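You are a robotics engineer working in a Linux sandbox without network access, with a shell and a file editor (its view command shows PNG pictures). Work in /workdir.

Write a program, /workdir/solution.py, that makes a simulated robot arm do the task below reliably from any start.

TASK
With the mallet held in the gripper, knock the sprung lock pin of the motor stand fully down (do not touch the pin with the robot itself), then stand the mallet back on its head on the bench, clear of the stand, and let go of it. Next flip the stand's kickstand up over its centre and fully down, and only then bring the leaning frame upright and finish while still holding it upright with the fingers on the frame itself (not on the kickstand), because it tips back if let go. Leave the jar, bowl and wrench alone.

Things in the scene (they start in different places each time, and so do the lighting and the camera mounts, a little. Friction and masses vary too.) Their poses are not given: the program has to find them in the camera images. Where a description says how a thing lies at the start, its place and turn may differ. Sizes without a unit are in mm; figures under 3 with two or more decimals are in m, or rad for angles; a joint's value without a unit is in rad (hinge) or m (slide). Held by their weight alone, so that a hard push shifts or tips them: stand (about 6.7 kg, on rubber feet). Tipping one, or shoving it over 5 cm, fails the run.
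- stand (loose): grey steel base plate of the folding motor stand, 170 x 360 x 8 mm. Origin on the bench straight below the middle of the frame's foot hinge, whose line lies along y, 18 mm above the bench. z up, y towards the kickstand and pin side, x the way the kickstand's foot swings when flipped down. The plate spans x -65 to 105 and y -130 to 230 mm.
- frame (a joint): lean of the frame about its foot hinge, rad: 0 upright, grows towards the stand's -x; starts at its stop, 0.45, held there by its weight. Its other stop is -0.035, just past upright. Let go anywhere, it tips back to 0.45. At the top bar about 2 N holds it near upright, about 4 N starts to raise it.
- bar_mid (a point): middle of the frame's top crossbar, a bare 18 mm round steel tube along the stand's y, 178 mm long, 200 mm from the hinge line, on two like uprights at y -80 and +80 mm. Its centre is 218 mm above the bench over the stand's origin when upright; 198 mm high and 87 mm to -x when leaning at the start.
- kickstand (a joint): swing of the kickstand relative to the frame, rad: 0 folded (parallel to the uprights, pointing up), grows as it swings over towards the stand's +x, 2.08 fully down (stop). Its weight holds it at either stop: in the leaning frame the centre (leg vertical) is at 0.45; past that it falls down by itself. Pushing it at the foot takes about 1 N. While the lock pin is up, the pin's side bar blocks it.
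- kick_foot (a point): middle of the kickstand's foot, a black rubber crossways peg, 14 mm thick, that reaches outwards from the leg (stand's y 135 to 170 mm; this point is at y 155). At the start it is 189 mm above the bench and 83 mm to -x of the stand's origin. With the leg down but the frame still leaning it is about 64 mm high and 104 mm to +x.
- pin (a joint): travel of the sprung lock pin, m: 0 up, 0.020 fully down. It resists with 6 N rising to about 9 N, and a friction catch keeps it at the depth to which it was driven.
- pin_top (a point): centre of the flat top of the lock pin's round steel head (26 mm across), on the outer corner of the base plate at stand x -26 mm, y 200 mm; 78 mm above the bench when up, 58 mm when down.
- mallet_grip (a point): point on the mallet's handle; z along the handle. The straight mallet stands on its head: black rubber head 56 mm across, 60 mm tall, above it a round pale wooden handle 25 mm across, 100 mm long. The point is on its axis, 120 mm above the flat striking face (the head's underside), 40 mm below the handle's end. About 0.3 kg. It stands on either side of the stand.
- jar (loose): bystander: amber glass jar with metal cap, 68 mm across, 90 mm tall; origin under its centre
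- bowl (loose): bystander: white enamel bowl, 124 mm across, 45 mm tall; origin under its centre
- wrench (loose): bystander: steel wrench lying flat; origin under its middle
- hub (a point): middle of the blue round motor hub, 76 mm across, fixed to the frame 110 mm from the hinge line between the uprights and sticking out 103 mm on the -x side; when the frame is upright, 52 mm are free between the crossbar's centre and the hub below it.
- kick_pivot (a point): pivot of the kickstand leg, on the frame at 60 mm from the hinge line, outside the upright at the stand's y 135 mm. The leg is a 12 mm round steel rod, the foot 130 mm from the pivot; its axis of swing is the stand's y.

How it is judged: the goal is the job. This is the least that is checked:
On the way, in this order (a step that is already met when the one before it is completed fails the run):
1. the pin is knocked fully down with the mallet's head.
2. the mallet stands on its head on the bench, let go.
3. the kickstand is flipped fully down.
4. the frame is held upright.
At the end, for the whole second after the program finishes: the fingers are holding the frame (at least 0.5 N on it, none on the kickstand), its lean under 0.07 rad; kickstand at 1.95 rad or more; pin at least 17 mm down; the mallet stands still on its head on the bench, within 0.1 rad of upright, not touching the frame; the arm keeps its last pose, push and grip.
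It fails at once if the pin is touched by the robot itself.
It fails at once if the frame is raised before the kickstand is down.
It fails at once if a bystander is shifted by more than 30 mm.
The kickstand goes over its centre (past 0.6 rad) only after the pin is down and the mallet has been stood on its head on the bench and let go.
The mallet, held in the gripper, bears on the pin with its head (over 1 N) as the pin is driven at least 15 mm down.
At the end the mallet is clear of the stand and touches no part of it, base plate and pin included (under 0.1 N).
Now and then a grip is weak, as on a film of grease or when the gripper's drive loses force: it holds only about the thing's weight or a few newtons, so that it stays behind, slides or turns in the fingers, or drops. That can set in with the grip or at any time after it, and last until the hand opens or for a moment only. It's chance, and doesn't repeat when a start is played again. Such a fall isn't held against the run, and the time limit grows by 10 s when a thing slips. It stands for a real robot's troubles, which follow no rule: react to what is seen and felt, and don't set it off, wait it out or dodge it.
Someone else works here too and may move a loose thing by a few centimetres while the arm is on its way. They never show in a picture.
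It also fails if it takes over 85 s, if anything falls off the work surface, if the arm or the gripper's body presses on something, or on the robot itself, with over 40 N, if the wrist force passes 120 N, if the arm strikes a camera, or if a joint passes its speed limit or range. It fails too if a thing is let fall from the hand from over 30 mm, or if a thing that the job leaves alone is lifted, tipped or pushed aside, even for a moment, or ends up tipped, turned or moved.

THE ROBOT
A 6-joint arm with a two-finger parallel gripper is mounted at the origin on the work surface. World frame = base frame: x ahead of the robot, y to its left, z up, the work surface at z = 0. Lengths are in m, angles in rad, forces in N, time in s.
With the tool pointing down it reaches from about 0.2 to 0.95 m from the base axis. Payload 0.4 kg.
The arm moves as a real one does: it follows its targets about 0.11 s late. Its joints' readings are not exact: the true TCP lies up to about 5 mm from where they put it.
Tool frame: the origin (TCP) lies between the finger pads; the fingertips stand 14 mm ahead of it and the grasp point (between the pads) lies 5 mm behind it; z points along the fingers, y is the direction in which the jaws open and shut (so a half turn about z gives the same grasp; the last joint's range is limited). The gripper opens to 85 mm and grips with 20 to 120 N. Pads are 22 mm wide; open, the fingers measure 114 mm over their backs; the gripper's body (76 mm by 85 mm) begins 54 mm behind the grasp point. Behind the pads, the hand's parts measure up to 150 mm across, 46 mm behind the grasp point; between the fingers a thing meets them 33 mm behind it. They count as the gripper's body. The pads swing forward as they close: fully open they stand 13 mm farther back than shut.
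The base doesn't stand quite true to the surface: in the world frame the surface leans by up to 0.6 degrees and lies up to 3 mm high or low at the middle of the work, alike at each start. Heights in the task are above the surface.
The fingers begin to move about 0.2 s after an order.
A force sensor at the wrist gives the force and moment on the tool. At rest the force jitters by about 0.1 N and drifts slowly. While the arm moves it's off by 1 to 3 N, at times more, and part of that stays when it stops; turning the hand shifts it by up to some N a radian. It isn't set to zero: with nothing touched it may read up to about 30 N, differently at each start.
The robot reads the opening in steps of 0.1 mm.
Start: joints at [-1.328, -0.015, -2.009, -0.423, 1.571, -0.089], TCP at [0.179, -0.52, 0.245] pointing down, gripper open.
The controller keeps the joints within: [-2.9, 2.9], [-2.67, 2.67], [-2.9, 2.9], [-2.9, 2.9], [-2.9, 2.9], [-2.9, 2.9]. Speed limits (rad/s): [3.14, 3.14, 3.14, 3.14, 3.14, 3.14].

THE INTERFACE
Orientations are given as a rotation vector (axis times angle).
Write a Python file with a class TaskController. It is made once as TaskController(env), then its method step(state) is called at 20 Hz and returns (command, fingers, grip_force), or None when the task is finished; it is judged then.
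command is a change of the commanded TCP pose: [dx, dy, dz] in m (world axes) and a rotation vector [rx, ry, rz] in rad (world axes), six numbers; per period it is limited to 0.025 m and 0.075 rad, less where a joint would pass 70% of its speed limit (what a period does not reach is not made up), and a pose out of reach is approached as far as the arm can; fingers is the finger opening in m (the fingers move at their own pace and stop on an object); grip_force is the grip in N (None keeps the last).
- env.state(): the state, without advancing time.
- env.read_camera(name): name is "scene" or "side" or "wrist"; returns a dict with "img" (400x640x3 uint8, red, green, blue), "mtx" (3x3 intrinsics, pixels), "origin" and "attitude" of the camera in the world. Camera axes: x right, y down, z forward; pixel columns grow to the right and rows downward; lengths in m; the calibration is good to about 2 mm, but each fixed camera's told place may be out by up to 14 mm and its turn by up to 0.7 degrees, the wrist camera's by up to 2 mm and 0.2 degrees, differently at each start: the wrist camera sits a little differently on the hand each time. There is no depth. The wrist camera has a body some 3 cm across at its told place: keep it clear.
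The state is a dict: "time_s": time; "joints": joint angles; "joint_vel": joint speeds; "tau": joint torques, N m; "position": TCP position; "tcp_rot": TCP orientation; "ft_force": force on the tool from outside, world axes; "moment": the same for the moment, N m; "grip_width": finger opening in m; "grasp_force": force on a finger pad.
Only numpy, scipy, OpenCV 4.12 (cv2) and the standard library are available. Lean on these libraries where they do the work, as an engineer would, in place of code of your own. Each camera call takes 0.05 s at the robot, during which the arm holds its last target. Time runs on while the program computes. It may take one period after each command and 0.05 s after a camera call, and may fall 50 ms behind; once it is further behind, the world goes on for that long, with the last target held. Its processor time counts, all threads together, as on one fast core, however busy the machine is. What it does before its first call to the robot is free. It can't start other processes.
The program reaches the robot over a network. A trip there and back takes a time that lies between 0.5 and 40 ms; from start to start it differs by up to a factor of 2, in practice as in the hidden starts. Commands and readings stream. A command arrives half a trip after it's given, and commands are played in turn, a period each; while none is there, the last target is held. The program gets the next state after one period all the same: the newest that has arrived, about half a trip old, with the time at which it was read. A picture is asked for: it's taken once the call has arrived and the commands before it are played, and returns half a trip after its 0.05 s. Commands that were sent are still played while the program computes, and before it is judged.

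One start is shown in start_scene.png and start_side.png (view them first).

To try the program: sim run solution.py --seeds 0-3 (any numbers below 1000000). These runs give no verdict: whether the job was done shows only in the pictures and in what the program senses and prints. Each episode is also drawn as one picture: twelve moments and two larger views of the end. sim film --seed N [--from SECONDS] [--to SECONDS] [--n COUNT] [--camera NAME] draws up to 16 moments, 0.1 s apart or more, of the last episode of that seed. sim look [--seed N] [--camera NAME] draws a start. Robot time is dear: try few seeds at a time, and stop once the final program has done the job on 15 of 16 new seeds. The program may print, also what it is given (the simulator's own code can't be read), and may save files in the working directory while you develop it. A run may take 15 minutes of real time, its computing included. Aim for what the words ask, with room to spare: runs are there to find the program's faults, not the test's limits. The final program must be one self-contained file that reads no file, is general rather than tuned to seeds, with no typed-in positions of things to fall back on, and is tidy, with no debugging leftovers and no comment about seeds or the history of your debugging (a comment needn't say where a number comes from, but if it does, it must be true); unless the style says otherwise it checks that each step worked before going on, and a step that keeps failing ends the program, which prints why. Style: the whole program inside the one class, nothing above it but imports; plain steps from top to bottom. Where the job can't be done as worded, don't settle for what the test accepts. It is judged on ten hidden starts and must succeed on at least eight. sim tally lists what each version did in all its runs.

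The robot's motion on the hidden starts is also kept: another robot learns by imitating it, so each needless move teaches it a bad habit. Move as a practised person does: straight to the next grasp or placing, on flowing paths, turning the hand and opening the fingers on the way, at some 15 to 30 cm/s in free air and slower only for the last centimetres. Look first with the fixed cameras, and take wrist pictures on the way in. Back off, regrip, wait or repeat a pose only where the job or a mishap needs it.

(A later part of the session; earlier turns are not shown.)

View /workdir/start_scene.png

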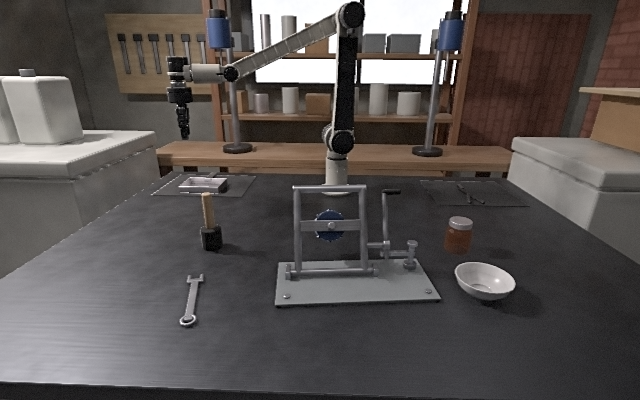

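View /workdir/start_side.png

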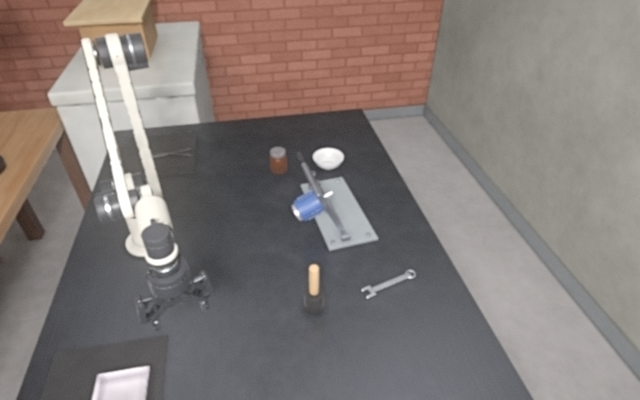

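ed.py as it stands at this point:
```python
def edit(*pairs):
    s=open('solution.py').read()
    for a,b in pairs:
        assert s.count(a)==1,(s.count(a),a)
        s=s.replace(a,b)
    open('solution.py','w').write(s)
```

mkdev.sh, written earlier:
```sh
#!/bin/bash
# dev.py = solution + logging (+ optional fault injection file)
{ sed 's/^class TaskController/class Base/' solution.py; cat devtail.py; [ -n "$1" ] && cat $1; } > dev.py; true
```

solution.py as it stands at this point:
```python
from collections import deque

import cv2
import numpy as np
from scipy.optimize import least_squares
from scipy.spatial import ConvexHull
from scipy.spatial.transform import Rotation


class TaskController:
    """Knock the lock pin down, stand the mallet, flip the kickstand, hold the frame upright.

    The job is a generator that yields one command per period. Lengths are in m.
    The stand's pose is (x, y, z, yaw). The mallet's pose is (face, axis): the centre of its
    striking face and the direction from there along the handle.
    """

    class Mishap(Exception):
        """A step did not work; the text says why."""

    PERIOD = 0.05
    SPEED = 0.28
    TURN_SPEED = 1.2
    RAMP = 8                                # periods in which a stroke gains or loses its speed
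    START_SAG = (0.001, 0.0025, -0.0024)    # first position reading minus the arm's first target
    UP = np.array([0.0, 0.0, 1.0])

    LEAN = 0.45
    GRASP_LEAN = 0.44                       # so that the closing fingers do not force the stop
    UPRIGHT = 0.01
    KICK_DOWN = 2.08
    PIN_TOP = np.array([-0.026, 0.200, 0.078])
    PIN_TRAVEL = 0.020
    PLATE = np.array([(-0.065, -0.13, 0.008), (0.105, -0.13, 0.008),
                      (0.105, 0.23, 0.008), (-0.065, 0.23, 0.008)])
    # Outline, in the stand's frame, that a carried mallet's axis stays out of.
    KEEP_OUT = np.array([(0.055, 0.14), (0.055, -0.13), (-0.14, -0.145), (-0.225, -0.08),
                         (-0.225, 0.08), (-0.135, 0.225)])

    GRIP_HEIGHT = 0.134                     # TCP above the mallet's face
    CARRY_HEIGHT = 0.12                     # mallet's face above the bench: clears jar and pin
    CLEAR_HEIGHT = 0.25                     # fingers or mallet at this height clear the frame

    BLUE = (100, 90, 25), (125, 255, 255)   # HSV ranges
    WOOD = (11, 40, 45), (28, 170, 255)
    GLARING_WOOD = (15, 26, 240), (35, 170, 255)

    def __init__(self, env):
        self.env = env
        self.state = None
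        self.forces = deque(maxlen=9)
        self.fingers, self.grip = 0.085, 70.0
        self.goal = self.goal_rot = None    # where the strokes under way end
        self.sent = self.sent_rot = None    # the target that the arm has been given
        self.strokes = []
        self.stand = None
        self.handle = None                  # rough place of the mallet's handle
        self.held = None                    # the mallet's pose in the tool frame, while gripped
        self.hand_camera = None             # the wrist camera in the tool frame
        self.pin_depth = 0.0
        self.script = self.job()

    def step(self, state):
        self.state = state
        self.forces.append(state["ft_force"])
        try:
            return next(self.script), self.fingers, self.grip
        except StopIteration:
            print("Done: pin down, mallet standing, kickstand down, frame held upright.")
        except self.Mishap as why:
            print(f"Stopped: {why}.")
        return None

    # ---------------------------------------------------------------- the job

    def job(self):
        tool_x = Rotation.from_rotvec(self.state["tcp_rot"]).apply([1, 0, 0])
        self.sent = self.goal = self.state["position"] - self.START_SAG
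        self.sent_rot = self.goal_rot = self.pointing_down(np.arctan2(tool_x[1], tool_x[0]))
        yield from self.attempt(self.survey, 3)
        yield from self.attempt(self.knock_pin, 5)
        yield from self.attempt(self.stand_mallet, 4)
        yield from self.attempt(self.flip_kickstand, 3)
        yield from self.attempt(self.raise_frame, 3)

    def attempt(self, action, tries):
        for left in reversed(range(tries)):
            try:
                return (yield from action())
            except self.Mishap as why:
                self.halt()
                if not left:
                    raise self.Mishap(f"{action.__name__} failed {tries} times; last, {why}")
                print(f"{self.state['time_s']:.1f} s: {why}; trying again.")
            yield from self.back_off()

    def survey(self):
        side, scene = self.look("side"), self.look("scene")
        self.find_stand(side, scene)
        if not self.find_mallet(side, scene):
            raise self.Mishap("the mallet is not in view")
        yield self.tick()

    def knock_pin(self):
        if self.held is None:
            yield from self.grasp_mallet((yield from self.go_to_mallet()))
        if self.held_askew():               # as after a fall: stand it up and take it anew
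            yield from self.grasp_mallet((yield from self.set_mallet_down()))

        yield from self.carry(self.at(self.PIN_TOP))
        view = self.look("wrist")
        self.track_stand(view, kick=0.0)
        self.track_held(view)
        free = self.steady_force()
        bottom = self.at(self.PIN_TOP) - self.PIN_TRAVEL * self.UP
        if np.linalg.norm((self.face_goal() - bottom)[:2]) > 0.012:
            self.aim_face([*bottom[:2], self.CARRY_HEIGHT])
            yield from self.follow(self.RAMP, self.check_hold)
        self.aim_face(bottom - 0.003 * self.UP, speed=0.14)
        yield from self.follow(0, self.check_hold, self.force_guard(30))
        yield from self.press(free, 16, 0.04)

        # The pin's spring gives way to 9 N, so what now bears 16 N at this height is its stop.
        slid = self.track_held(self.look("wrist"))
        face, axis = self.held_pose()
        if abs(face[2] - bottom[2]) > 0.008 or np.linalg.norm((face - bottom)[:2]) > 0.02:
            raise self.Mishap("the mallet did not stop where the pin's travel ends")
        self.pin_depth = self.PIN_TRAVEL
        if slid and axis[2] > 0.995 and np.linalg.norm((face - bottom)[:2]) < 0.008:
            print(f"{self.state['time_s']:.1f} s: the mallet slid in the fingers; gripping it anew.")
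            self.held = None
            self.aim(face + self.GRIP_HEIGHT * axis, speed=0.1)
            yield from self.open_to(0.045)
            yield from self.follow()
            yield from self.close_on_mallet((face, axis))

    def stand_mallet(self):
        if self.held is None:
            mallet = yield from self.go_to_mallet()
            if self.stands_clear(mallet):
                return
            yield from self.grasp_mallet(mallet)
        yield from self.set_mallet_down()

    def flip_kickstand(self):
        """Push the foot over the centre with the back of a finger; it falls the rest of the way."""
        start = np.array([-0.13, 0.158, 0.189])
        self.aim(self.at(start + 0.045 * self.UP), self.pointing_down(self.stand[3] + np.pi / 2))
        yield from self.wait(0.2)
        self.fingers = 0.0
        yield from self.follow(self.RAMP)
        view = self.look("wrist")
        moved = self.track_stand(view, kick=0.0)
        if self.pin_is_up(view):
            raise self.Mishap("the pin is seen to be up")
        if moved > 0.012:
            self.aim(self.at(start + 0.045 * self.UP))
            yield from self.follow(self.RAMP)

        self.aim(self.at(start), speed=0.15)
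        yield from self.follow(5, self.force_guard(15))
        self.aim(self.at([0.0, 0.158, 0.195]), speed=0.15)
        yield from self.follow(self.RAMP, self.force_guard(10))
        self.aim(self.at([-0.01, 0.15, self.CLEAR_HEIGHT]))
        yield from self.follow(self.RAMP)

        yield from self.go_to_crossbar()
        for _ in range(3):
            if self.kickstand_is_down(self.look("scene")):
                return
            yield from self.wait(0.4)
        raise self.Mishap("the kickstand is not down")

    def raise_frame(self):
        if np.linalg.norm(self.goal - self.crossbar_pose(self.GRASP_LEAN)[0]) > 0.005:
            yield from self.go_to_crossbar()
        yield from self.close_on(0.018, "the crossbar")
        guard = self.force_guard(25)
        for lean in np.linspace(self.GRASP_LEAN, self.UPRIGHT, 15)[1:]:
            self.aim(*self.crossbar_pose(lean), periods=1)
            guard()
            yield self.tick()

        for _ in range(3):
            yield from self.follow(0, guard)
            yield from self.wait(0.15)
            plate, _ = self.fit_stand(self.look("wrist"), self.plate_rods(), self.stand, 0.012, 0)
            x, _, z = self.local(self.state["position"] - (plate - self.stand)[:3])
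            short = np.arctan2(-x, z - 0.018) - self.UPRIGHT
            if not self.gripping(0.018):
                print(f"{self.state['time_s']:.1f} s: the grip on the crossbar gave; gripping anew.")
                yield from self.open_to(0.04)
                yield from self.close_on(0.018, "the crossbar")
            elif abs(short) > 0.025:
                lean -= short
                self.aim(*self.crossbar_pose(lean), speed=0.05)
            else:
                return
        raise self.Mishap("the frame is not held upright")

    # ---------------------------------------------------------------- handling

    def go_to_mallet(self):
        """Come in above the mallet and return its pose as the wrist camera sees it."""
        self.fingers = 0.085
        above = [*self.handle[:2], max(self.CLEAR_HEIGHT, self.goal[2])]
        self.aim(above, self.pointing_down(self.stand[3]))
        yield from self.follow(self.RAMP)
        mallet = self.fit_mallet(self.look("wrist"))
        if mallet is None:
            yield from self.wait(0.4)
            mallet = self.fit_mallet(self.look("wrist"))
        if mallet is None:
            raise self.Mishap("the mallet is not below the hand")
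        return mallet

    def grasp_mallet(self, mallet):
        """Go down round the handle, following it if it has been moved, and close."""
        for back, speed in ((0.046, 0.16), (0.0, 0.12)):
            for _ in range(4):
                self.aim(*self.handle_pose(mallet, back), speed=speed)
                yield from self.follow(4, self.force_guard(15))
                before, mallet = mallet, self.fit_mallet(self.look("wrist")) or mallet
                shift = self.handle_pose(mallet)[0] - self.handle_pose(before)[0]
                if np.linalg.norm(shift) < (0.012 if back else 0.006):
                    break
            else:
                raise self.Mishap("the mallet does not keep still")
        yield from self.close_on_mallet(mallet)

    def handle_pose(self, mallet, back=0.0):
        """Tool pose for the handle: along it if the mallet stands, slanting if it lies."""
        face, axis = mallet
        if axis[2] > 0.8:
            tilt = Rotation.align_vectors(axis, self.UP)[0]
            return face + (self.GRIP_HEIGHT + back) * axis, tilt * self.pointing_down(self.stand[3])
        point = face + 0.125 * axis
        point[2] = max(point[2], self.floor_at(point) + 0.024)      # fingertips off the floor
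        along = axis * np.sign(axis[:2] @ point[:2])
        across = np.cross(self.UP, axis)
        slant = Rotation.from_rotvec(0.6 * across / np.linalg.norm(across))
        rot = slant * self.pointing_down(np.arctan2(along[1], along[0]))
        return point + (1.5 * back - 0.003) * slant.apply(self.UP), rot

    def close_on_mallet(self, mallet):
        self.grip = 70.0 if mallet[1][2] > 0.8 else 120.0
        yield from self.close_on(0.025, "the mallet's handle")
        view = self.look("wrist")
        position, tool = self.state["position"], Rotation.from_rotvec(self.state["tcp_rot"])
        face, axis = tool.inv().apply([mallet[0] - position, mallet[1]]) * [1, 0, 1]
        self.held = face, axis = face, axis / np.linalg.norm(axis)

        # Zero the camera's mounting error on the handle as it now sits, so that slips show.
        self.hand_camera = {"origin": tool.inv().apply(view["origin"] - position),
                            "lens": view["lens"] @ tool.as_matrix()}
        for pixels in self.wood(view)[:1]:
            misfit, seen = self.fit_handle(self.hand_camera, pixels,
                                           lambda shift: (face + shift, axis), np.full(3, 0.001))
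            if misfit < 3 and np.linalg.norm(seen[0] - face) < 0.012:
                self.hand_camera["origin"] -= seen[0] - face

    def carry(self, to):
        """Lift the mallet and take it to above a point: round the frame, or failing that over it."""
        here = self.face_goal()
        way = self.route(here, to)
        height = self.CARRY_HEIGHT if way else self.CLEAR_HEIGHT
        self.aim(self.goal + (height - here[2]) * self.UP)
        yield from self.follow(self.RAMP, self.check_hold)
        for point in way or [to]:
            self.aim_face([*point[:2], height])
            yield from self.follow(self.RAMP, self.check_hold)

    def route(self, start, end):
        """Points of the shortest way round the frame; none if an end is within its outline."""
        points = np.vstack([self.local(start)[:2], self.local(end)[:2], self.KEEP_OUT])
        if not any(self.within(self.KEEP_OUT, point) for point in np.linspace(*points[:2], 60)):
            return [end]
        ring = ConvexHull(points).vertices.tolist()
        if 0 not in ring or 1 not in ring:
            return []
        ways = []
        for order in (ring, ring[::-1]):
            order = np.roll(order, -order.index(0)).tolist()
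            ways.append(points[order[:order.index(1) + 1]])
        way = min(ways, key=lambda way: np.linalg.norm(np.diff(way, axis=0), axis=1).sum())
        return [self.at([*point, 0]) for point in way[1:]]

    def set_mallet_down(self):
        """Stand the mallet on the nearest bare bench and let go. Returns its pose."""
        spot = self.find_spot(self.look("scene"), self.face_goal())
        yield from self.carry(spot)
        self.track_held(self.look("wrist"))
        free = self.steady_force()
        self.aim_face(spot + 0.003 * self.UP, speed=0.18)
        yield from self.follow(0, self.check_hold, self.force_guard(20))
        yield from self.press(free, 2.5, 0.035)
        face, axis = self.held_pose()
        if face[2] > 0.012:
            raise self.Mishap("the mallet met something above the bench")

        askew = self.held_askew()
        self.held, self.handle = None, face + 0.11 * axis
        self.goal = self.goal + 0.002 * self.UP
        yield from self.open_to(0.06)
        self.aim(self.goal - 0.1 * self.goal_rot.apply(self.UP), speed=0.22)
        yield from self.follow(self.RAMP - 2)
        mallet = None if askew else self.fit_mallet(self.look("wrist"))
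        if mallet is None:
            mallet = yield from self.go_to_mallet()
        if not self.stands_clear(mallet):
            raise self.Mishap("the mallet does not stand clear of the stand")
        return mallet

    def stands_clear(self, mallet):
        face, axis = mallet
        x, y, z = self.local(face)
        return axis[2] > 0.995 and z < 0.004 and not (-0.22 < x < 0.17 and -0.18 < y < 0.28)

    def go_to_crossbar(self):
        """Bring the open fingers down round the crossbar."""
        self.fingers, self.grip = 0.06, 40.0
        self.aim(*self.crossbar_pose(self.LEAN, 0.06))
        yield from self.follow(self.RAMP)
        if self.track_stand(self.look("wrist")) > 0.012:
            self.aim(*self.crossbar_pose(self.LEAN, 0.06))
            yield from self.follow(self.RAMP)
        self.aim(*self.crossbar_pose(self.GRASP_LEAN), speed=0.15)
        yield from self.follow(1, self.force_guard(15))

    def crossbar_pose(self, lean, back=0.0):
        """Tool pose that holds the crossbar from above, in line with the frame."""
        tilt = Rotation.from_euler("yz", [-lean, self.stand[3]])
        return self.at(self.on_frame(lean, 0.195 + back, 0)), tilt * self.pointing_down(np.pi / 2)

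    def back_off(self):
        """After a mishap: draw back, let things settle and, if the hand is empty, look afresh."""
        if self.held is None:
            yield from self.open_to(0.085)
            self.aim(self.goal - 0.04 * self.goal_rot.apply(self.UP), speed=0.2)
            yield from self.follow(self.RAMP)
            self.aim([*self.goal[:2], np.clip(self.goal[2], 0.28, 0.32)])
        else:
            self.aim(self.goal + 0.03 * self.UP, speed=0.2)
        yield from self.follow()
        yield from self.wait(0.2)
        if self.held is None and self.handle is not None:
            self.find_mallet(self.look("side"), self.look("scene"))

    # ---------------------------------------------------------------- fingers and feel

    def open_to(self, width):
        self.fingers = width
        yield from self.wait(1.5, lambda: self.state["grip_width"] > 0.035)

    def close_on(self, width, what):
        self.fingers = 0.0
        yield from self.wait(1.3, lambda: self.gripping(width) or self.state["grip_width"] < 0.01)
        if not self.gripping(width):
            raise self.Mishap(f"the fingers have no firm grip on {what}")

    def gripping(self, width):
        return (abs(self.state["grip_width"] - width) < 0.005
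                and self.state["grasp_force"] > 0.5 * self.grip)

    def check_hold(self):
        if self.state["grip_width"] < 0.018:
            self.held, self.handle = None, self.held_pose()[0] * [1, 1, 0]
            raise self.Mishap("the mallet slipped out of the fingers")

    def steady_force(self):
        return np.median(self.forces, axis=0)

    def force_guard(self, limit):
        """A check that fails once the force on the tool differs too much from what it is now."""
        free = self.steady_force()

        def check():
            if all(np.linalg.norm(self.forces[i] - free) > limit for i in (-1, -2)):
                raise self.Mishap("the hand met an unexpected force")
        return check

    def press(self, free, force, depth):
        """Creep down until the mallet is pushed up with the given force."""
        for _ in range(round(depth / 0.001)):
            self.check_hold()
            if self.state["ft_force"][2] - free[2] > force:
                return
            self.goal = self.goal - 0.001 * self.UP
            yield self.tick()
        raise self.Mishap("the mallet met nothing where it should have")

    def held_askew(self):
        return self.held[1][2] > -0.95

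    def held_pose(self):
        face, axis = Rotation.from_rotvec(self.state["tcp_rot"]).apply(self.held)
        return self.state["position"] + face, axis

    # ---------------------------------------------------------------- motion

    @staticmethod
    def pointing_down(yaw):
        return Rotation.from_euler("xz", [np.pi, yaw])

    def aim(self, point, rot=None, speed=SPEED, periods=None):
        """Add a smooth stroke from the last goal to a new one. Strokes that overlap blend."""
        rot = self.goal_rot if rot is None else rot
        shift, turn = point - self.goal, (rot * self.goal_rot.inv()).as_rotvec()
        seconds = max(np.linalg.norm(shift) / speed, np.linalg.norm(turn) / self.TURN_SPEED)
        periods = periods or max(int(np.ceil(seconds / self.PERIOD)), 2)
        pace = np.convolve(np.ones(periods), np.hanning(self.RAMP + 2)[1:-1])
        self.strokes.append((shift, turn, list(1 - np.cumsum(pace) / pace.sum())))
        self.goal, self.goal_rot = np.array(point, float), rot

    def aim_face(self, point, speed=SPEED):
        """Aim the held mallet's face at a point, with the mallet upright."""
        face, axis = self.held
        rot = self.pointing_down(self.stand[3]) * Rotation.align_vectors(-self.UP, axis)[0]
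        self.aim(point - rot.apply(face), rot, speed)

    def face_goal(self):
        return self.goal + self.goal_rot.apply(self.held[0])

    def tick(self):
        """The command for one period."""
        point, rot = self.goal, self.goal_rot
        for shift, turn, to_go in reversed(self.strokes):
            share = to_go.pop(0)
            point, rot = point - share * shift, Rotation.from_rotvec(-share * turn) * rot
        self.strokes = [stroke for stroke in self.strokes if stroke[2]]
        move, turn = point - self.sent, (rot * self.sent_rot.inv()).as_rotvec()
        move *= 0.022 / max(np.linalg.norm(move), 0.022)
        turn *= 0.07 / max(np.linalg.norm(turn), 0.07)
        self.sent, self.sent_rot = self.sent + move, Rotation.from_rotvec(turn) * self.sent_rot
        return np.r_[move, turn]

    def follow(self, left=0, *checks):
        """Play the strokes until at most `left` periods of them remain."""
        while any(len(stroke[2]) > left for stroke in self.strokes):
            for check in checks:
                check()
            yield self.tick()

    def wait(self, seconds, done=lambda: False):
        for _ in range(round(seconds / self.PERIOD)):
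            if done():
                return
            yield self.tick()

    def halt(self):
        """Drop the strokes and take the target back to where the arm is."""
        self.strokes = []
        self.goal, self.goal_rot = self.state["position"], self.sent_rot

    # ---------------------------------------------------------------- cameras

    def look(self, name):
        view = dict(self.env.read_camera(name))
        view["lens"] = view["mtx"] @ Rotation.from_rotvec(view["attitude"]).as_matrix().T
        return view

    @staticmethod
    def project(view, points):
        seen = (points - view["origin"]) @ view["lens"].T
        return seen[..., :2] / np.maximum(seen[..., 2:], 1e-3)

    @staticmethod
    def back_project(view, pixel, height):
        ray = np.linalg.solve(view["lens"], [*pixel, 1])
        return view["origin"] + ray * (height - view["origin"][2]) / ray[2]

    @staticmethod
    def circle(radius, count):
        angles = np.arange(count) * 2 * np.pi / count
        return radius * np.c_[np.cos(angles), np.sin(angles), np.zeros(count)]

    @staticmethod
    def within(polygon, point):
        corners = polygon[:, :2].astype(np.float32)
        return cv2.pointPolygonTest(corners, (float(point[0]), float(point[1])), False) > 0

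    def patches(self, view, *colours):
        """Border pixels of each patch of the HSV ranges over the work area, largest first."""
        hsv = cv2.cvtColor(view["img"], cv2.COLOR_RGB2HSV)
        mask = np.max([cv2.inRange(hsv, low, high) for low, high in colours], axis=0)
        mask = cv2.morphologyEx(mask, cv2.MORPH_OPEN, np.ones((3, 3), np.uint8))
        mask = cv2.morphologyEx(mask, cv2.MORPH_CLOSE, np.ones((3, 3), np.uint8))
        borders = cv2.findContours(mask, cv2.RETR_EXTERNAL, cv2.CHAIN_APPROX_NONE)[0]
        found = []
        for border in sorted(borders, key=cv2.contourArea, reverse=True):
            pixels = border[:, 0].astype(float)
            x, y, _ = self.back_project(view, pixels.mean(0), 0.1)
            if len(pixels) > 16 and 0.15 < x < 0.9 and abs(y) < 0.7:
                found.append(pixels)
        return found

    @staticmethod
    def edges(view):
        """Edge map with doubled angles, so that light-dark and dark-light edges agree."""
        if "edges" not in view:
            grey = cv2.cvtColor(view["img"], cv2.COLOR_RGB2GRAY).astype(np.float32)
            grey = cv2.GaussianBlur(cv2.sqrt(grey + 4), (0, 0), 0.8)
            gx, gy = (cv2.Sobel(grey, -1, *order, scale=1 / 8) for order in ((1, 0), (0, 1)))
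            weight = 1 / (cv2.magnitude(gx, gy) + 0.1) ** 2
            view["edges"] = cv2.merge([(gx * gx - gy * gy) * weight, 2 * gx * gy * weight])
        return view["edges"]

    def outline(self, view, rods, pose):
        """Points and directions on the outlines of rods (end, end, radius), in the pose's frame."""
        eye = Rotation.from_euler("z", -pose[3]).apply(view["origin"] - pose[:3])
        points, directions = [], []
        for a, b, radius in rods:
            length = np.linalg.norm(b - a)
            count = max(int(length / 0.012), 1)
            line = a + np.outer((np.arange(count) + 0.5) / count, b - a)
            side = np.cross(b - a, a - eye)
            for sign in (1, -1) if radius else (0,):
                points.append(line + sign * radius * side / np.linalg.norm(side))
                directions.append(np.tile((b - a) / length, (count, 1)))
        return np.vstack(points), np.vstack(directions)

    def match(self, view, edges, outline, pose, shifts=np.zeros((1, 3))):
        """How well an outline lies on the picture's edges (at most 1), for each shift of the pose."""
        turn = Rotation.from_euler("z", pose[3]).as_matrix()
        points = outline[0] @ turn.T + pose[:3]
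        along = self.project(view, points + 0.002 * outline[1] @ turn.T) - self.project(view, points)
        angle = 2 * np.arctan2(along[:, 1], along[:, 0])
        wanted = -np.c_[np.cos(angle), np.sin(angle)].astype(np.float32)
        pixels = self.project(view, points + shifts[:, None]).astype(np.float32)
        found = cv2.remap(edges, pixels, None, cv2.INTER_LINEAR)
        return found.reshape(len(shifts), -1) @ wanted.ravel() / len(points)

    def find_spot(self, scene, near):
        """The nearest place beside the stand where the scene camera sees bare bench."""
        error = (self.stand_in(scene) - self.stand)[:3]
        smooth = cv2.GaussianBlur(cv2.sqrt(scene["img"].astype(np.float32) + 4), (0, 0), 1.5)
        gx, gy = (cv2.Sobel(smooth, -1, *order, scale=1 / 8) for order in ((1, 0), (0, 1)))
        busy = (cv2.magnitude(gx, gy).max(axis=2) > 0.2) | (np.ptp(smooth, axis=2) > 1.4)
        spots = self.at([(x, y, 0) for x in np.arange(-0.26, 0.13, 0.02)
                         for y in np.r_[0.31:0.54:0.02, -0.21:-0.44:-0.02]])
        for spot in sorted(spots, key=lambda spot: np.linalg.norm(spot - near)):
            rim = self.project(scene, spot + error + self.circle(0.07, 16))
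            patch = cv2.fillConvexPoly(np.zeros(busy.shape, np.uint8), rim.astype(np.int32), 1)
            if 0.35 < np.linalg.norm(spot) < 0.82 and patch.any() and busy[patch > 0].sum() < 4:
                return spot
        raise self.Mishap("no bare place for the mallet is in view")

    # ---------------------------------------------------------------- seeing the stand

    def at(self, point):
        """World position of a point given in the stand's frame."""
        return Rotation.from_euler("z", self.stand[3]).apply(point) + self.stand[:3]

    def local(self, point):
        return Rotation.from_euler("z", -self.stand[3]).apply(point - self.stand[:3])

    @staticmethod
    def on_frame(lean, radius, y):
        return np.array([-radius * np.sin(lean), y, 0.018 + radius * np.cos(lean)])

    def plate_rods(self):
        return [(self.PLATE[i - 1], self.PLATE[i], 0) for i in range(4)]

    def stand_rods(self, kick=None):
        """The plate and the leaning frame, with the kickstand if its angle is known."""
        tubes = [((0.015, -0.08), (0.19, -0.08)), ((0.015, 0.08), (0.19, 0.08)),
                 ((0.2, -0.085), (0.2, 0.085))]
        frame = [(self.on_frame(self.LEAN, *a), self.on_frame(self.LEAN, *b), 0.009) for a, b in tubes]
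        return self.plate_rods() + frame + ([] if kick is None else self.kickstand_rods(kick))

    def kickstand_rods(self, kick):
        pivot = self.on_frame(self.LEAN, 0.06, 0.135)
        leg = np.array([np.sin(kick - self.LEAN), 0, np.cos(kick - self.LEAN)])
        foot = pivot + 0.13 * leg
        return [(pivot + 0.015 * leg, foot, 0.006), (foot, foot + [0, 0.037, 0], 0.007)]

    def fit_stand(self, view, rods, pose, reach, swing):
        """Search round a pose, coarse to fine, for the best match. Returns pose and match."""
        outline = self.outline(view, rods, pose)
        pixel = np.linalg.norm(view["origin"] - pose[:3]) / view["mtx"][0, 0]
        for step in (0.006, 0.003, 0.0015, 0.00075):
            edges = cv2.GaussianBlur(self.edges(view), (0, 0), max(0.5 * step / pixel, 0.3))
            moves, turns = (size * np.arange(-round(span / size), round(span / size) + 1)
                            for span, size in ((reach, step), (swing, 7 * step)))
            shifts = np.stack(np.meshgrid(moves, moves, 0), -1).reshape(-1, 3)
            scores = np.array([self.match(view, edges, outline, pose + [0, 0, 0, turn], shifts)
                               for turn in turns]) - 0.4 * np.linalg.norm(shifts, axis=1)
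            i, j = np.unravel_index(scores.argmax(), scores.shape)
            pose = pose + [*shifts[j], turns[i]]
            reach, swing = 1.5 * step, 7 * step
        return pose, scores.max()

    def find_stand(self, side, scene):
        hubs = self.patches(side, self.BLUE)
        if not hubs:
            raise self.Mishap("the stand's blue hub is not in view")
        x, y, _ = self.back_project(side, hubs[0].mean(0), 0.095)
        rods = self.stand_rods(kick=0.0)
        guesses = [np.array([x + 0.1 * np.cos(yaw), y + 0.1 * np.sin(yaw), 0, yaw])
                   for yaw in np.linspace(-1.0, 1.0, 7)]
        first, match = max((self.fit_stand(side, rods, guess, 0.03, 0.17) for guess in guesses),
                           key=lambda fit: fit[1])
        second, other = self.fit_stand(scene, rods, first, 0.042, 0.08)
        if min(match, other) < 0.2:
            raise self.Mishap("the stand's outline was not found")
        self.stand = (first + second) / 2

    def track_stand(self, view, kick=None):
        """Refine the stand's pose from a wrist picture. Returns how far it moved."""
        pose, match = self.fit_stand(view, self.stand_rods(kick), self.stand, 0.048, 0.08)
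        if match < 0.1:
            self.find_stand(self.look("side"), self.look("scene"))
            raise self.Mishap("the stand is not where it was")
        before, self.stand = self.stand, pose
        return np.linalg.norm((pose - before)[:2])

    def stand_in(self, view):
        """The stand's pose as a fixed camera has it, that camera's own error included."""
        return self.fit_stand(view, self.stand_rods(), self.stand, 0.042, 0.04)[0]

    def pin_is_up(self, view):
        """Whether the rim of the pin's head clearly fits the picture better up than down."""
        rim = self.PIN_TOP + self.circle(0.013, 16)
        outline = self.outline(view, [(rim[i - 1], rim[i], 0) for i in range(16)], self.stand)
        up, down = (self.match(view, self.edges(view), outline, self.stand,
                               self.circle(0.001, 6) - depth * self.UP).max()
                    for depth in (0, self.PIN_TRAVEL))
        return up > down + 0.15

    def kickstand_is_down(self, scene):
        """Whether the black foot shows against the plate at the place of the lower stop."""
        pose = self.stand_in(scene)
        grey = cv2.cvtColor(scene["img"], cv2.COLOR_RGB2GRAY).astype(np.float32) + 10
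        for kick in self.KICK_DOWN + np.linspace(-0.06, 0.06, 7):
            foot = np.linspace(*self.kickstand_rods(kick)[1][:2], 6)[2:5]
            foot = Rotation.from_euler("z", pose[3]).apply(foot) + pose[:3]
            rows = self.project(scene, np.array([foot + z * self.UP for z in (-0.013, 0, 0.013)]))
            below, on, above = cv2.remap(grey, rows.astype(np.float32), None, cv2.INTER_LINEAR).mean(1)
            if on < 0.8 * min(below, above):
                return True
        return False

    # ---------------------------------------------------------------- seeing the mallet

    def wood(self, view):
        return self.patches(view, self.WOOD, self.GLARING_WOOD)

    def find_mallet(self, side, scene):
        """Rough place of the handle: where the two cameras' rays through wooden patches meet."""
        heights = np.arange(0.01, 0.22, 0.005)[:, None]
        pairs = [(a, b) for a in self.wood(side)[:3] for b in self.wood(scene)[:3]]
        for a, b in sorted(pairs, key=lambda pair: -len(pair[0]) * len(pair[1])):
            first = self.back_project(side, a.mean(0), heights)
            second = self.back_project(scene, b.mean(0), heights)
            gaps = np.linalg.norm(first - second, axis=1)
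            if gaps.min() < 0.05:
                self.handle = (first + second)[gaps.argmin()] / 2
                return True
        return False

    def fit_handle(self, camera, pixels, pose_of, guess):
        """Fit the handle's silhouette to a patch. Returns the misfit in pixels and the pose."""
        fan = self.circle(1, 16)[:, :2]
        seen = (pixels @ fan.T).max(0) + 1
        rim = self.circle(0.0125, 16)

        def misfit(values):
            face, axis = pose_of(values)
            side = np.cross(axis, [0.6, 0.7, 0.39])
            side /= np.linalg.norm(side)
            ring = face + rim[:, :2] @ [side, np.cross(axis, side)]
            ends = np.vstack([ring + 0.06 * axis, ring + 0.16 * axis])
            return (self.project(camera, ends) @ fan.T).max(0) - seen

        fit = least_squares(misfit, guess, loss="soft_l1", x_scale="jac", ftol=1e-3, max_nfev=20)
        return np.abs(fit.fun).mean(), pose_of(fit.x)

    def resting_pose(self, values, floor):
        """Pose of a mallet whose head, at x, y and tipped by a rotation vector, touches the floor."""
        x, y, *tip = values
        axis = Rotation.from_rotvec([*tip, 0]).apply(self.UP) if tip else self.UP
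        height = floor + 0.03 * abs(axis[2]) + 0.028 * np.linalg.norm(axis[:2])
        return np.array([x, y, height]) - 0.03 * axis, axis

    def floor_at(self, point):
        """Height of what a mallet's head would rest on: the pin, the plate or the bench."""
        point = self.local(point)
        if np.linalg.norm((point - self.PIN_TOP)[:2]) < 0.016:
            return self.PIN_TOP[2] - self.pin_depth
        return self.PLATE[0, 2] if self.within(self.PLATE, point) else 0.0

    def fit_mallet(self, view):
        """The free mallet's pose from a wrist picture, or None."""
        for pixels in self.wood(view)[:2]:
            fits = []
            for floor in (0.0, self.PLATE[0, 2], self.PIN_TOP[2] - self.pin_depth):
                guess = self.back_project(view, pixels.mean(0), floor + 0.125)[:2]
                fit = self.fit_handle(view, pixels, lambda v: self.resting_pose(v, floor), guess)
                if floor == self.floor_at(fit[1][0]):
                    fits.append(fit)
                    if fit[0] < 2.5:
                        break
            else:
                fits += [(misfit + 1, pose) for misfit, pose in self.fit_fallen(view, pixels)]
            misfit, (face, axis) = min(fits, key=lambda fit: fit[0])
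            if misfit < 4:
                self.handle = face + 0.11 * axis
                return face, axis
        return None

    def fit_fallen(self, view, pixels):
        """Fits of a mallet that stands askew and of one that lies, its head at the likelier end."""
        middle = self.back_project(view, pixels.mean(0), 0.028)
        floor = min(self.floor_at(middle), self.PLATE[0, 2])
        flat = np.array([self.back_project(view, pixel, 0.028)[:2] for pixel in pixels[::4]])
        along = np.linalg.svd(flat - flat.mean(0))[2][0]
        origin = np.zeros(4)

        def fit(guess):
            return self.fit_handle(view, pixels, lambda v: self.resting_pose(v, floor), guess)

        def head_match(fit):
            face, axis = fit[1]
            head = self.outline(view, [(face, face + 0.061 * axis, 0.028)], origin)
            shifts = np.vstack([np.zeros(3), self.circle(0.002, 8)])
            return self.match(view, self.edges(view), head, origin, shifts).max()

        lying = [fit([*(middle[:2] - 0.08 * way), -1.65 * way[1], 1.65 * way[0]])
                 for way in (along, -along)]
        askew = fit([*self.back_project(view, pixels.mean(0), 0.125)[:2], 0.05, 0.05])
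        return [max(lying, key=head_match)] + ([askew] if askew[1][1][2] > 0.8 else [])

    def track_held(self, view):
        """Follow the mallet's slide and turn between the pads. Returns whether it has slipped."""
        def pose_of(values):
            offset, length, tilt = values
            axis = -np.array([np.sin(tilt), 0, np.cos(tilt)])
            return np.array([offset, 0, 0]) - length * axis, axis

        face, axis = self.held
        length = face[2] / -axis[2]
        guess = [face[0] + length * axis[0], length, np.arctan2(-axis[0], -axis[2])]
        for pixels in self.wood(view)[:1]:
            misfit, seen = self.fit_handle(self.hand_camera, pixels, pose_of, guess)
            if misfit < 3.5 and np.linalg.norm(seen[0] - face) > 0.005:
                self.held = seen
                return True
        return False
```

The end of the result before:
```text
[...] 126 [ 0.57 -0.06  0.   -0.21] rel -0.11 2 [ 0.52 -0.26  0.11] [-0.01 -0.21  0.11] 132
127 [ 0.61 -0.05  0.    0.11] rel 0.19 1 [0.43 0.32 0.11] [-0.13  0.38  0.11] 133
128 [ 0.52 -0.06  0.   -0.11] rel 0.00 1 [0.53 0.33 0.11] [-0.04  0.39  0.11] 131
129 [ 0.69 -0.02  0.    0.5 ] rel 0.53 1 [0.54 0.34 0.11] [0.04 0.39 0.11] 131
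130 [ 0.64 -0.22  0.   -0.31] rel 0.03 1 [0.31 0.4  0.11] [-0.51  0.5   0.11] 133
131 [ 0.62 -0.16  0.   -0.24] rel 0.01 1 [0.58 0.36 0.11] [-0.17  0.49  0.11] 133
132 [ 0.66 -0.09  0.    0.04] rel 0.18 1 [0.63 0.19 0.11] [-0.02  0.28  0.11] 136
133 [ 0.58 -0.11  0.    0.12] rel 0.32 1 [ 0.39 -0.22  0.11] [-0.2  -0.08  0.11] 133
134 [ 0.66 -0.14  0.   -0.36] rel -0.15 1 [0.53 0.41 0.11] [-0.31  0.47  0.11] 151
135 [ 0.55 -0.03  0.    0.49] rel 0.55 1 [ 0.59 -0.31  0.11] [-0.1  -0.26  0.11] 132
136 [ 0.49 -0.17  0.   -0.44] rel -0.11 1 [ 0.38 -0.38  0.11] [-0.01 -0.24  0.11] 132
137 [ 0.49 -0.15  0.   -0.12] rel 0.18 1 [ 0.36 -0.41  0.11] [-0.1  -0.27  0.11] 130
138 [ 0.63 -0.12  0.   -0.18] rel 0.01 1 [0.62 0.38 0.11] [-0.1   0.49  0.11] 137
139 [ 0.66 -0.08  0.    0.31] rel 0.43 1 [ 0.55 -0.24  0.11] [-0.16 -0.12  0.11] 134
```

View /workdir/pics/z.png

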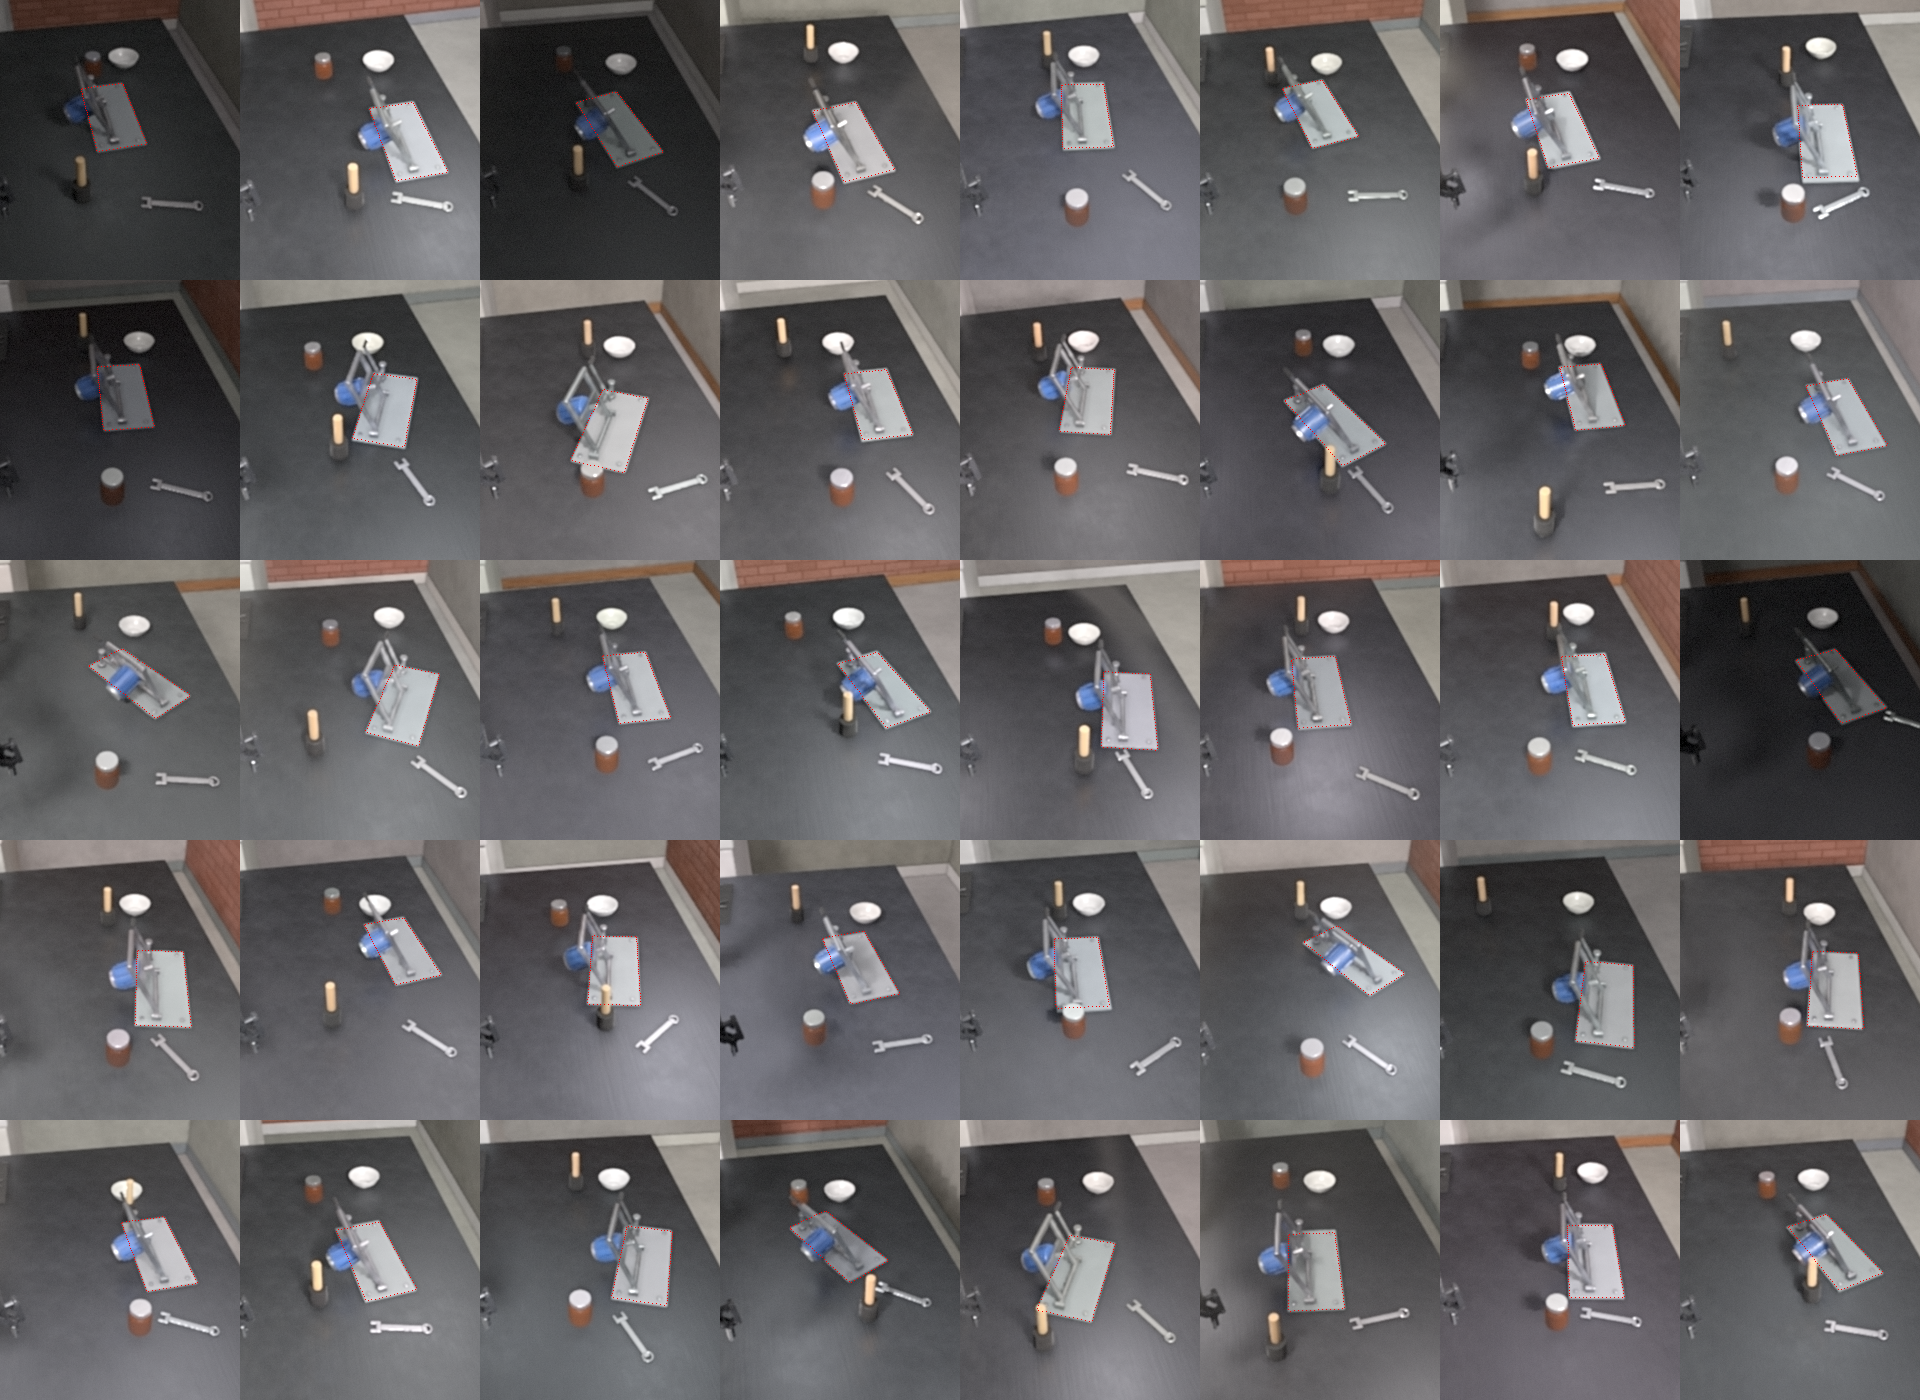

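```bash
cd /workdir; cat > e4.py <<'E'
from ed import edit
edit(
('''        """Rough place of the handle: where the two cameras' rays through wooden patches meet."""
        heights = np.arange(0.01, 0.22, 0.005)[:, None]
        pairs = [(a, b) for a in self.wood(side)[:3] for b in self.wood(scene)[:3]]
        for a, b in sorted(pairs, key=lambda pair: -len(pair[0]) * len(pair[1])):
''','''        """Rough place of the handle: where the two cameras' rays through wooden patches meet,
        or, if one camera cannot see it, where the other sees the shape of a standing handle."""
        heights = np.arange(0.01, 0.22, 0.005)[:, None]
        in_side, in_scene = ([pixels for pixels in self.wood(view) if len(pixels) < 200][:3]
                             for view in (side, scene))
        for a, b in sorted(product(in_side, in_scene), key=lambda ab: -len(ab[0]) * len(ab[1])):
'''),
('''                return True
        return False

    def fit_handle''','''                return True
        for view, pixels in [*product([side], in_side), *product([scene], in_scene)]:
            guess = self.back_project(view, pixels.mean(0), 0.11)[:2]
            misfit, (face, axis) = self.fit_handle(
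                view, pixels, lambda values: self.resting_pose(values, 0.0), guess)
            if misfit < 3:
                self.handle = face + 0.11 * axis
                return True
        return False

    def fit_handle'''),
("from collections import deque\n","from collections import deque\nfrom itertools import product\n"),
('''            self.aim_face([*point[:2], height])
            yield from self.follow(self.RAMP, self.check_hold)
''','''            self.aim_face([*point[:2], height])
            yield from self.follow(self.RAMP, self.check_hold)
        if not way:
            self.aim_face([*to[:2], self.CARRY_HEIGHT + 0.06], speed=0.18)
            yield from self.follow(self.RAMP - 2, self.check_hold)
'''),
('''        if np.linalg.norm((self.face_goal() - bottom)[:2]) > 0.012:
            self.aim_face([*bottom[:2], self.CARRY_HEIGHT])
''','''        if np.linalg.norm((self.face_goal() - bottom)[:2]) > 0.012:
            self.aim_face([*bottom[:2], self.face_goal()[2] - 0.01])
'''),
)
E
python3 e4.py; ./mkdev.sh; sim run dev.py --seeds 119,132,133
cat > inj_drop.py <<'E'
    dropped=False;t0=None
    def check_hold(s):
        if not s.dropped:
            s.t0=s.t0 or s.state['time_s']
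            if s.state['time_s']-s.t0>DROP_AT:
                s.dropped=True; s.fingers=.031; s.tr=s.state['time_s']; print('INJECTED drop',s.tr)
        elif s.fingers==.031 and s.state['time_s']-s.tr>.25: s.fingers=0.
        super().check_hold()
DROP_AT=1.3
E
./mkdev.sh inj_drop.py; sim run dev.py --seeds 100,104
```

```text
seed 119: ran (18.92 s, 0.1 s of it while the program computed)
  peaks (forces smoothed over 0.04 s; joint_speed as a share of its limit): {'wrist_N': 13.86, 'joint_speed': 0.46}; upsets: ['mallet was moved 27 mm at 2.6 s']
  printed:
      mallet 2.0 (array([-0.17 , -0.098,  0.   ]), array([0., 0., 1.]))
      mallet 2.6 (array([-0.197, -0.099,  0.   ]), array([0., 0., 1.]))
      mallet 3.1 (array([-0.197, -0.099,  0.   ]), array([0., 0., 1.]))
      mallet 3.7 (array([-0.196, -0.099,  0.   ]), array([0., 0., 1.]))
      track 10.4 mm
      mallet 11.4 (array([0.06 , 0.329, 0.   ]), array([0., 0., 1.]))
      track 3.8 mm
      track 1.1 mm
    Done: pin down, mallet standing, kickstand down, frame held upright.
    LOG 36591
seed 132: ran (18.14 s, 0.1 s of it while the program computed)
  peaks (forces smoothed over 0.04 s; joint_speed as a share of its limit): {'wrist_N': 19.56, 'joint_speed': 0.43}
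  printed:
      mallet 3.3 (array([-0.015,  0.282,  0.   ]), array([0., 0., 1.]))
      mallet 4.0 (array([-0.016,  0.277,  0.   ]), array([0., 0., 1.]))
      mallet 4.7 (array([-0.016,  0.277,  0.   ]), array([0., 0., 1.]))
      track 11.3 mm
      mallet 10.6 (array([0.1  , 0.309, 0.   ]), array([0., 0., 1.]))
      track 2.3 mm
      track 3.4 mm
    Done: pin down, mallet standing, kickstand down, frame held upright.
    LOG 34819
seed 133: ran (18.29 s, 0.11 s of it while the program computed)
  peaks (forces smoothed over 0.04 s; joint_speed as a share of its limit): {'wrist_N': 20.9, 'joint_speed': 0.47}; upsets: ['mallet was moved 21 mm at 1.4 s']
  printed:
      mallet 1.6 (array([-0.22 , -0.085,  0.   ]), array([0., 0., 1.]))
      mallet 2.3 (array([-0.218, -0.085,  0.   ]), array([0., 0., 1.]))
      mallet 2.9 (array([-0.218, -0.085,  0.   ]), array([0., 0., 1.]))
      track 15.9 mm
      mallet 10.8 (array([-0.099,  0.33 ,  0.   ]), array([0., 0., 1.]))
      track 2.1 mm
      track 0.7 mm
    Done: pin down, mallet standing, kickstand down, frame held upright.
    LOG 36943
seed 119 drawn, picture: /workdir/pics/film_25_119.png
seed 132 drawn, picture: /workdir/pics/film_25_132.png
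seed 133 drawn, picture: /workdir/pics/film_25_133.png
3 run
seed 100: ran (44.01 s, 0.19 s of it while the program computed)
  peaks (forces smoothed over 0.04 s; joint_speed as a share of its limit): {'wrist_N': 22.69, 'joint_speed': 0.64}
  printed:
      mallet 1.4 (array([-0.132, -0.299,  0.001]), array([0.01, 0.04, 1.  ]))
      mallet 2.1 (array([-0.131, -0.296,  0.   ]), array([0., 0., 1.]))
      mallet 2.7 (array([-0.13 , -0.296,  0.   ]), array([0., 0., 1.]))
    INJECTED drop 4.7333
    5.4 s: the mallet slipped out of the fingers; trying again.
      mallet 7.8 (array([ 0.106, -0.179,  0.031]), array([ 0.36, -0.93, -0.05]))
      mallet 9.4 None
      mallet 10.2 (array([ 0.108, -0.192,  0.028]), array([ 0.41, -0.91,  0.07]))
      mallet 10.6 (array([ 0.108, -0.19 ,  0.028]), array([ 0.41, -0.91,  0.06]))
    12.0 s: the fingers have no firm grip on the mallet's handle; trying again.
      mallet 15.1 (array([ 0.103, -0.178,  0.028]), array([ 0.42, -0.9 ,  0.07]))
      mallet 16.5 None
      mallet 17.4 None
    18.8 s: the fingers have no firm grip on the mallet's handle; trying again.
      mallet 21.9 (array([ 0.103, -0.178,  0.028]), array([ 0.43, -0.9 ,  0.07]))
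      mallet 23.3 None
      mallet 24.1 None
    25.5 s: the fingers have no firm grip on the mallet's handle; trying again.
      mallet 28.5 (array([ 0.102, -0.178,  0.028]), array([ 0.44, -0.89,  0.06]))
      mallet 30.0 None
      mallet 30.8 None
      mallet 36.7 (array([-0.08, -0.25,  0.  ]), array([0., 0., 1.]))
      mallet 37.4 (array([-0.078, -0.25 ,  0.   ]), array([0., 0., 1.]))
      mallet 38.0 (array([-0.077, -0.25 ,  0.   ]), array([0., 0., 1.]))
      track 10.6 mm
      held 41.0667 [[0.0032, 0.0, 0.1424], [-0.0407, -0.0, -0.9992]]
    Stopped: knock_pin failed 5 times; last, the mallet did not stop where the pin's travel ends.
    LOG 35200
seed 104: ran (19.95 s, 0.08 s of it while the program computed)
  peaks (forces smoothed over 0.04 s; joint_speed as a share of its limit): {'wrist_N': 19.31, 'joint_speed': 0.47}
  printed:
      mallet 3.7 (array([-0.114,  0.368,  0.   ]), array([0., 0., 1.]))
      mallet 4.4 (array([-0.114,  0.368,  0.   ]), array([0., 0., 1.]))
      mallet 5.0 (array([-0.113,  0.368,  0.   ]), array([0., 0., 1.]))
      track 5.9 mm
    INJECTED drop 7.125
      held 7.875 [[-0.0053, 0.0, 0.141], [0.0321, -0.0, -0.9995]]
    7.9 s: the mallet slid in the fingers; gripping it anew.
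      mallet 12.4 (array([-0.177,  0.35 ,  0.   ]), array([0., 0., 1.]))
      track 0.7 mm
      track 1.7 mm
    Done: pin down, mallet standing, kickstand down, frame held upright.
    LOG 33289
seed 100 drawn, picture: /workdir/pics/film_27_100.png
seed 104 drawn, picture: /workdir/pics/film_27_104.png
2 run
```

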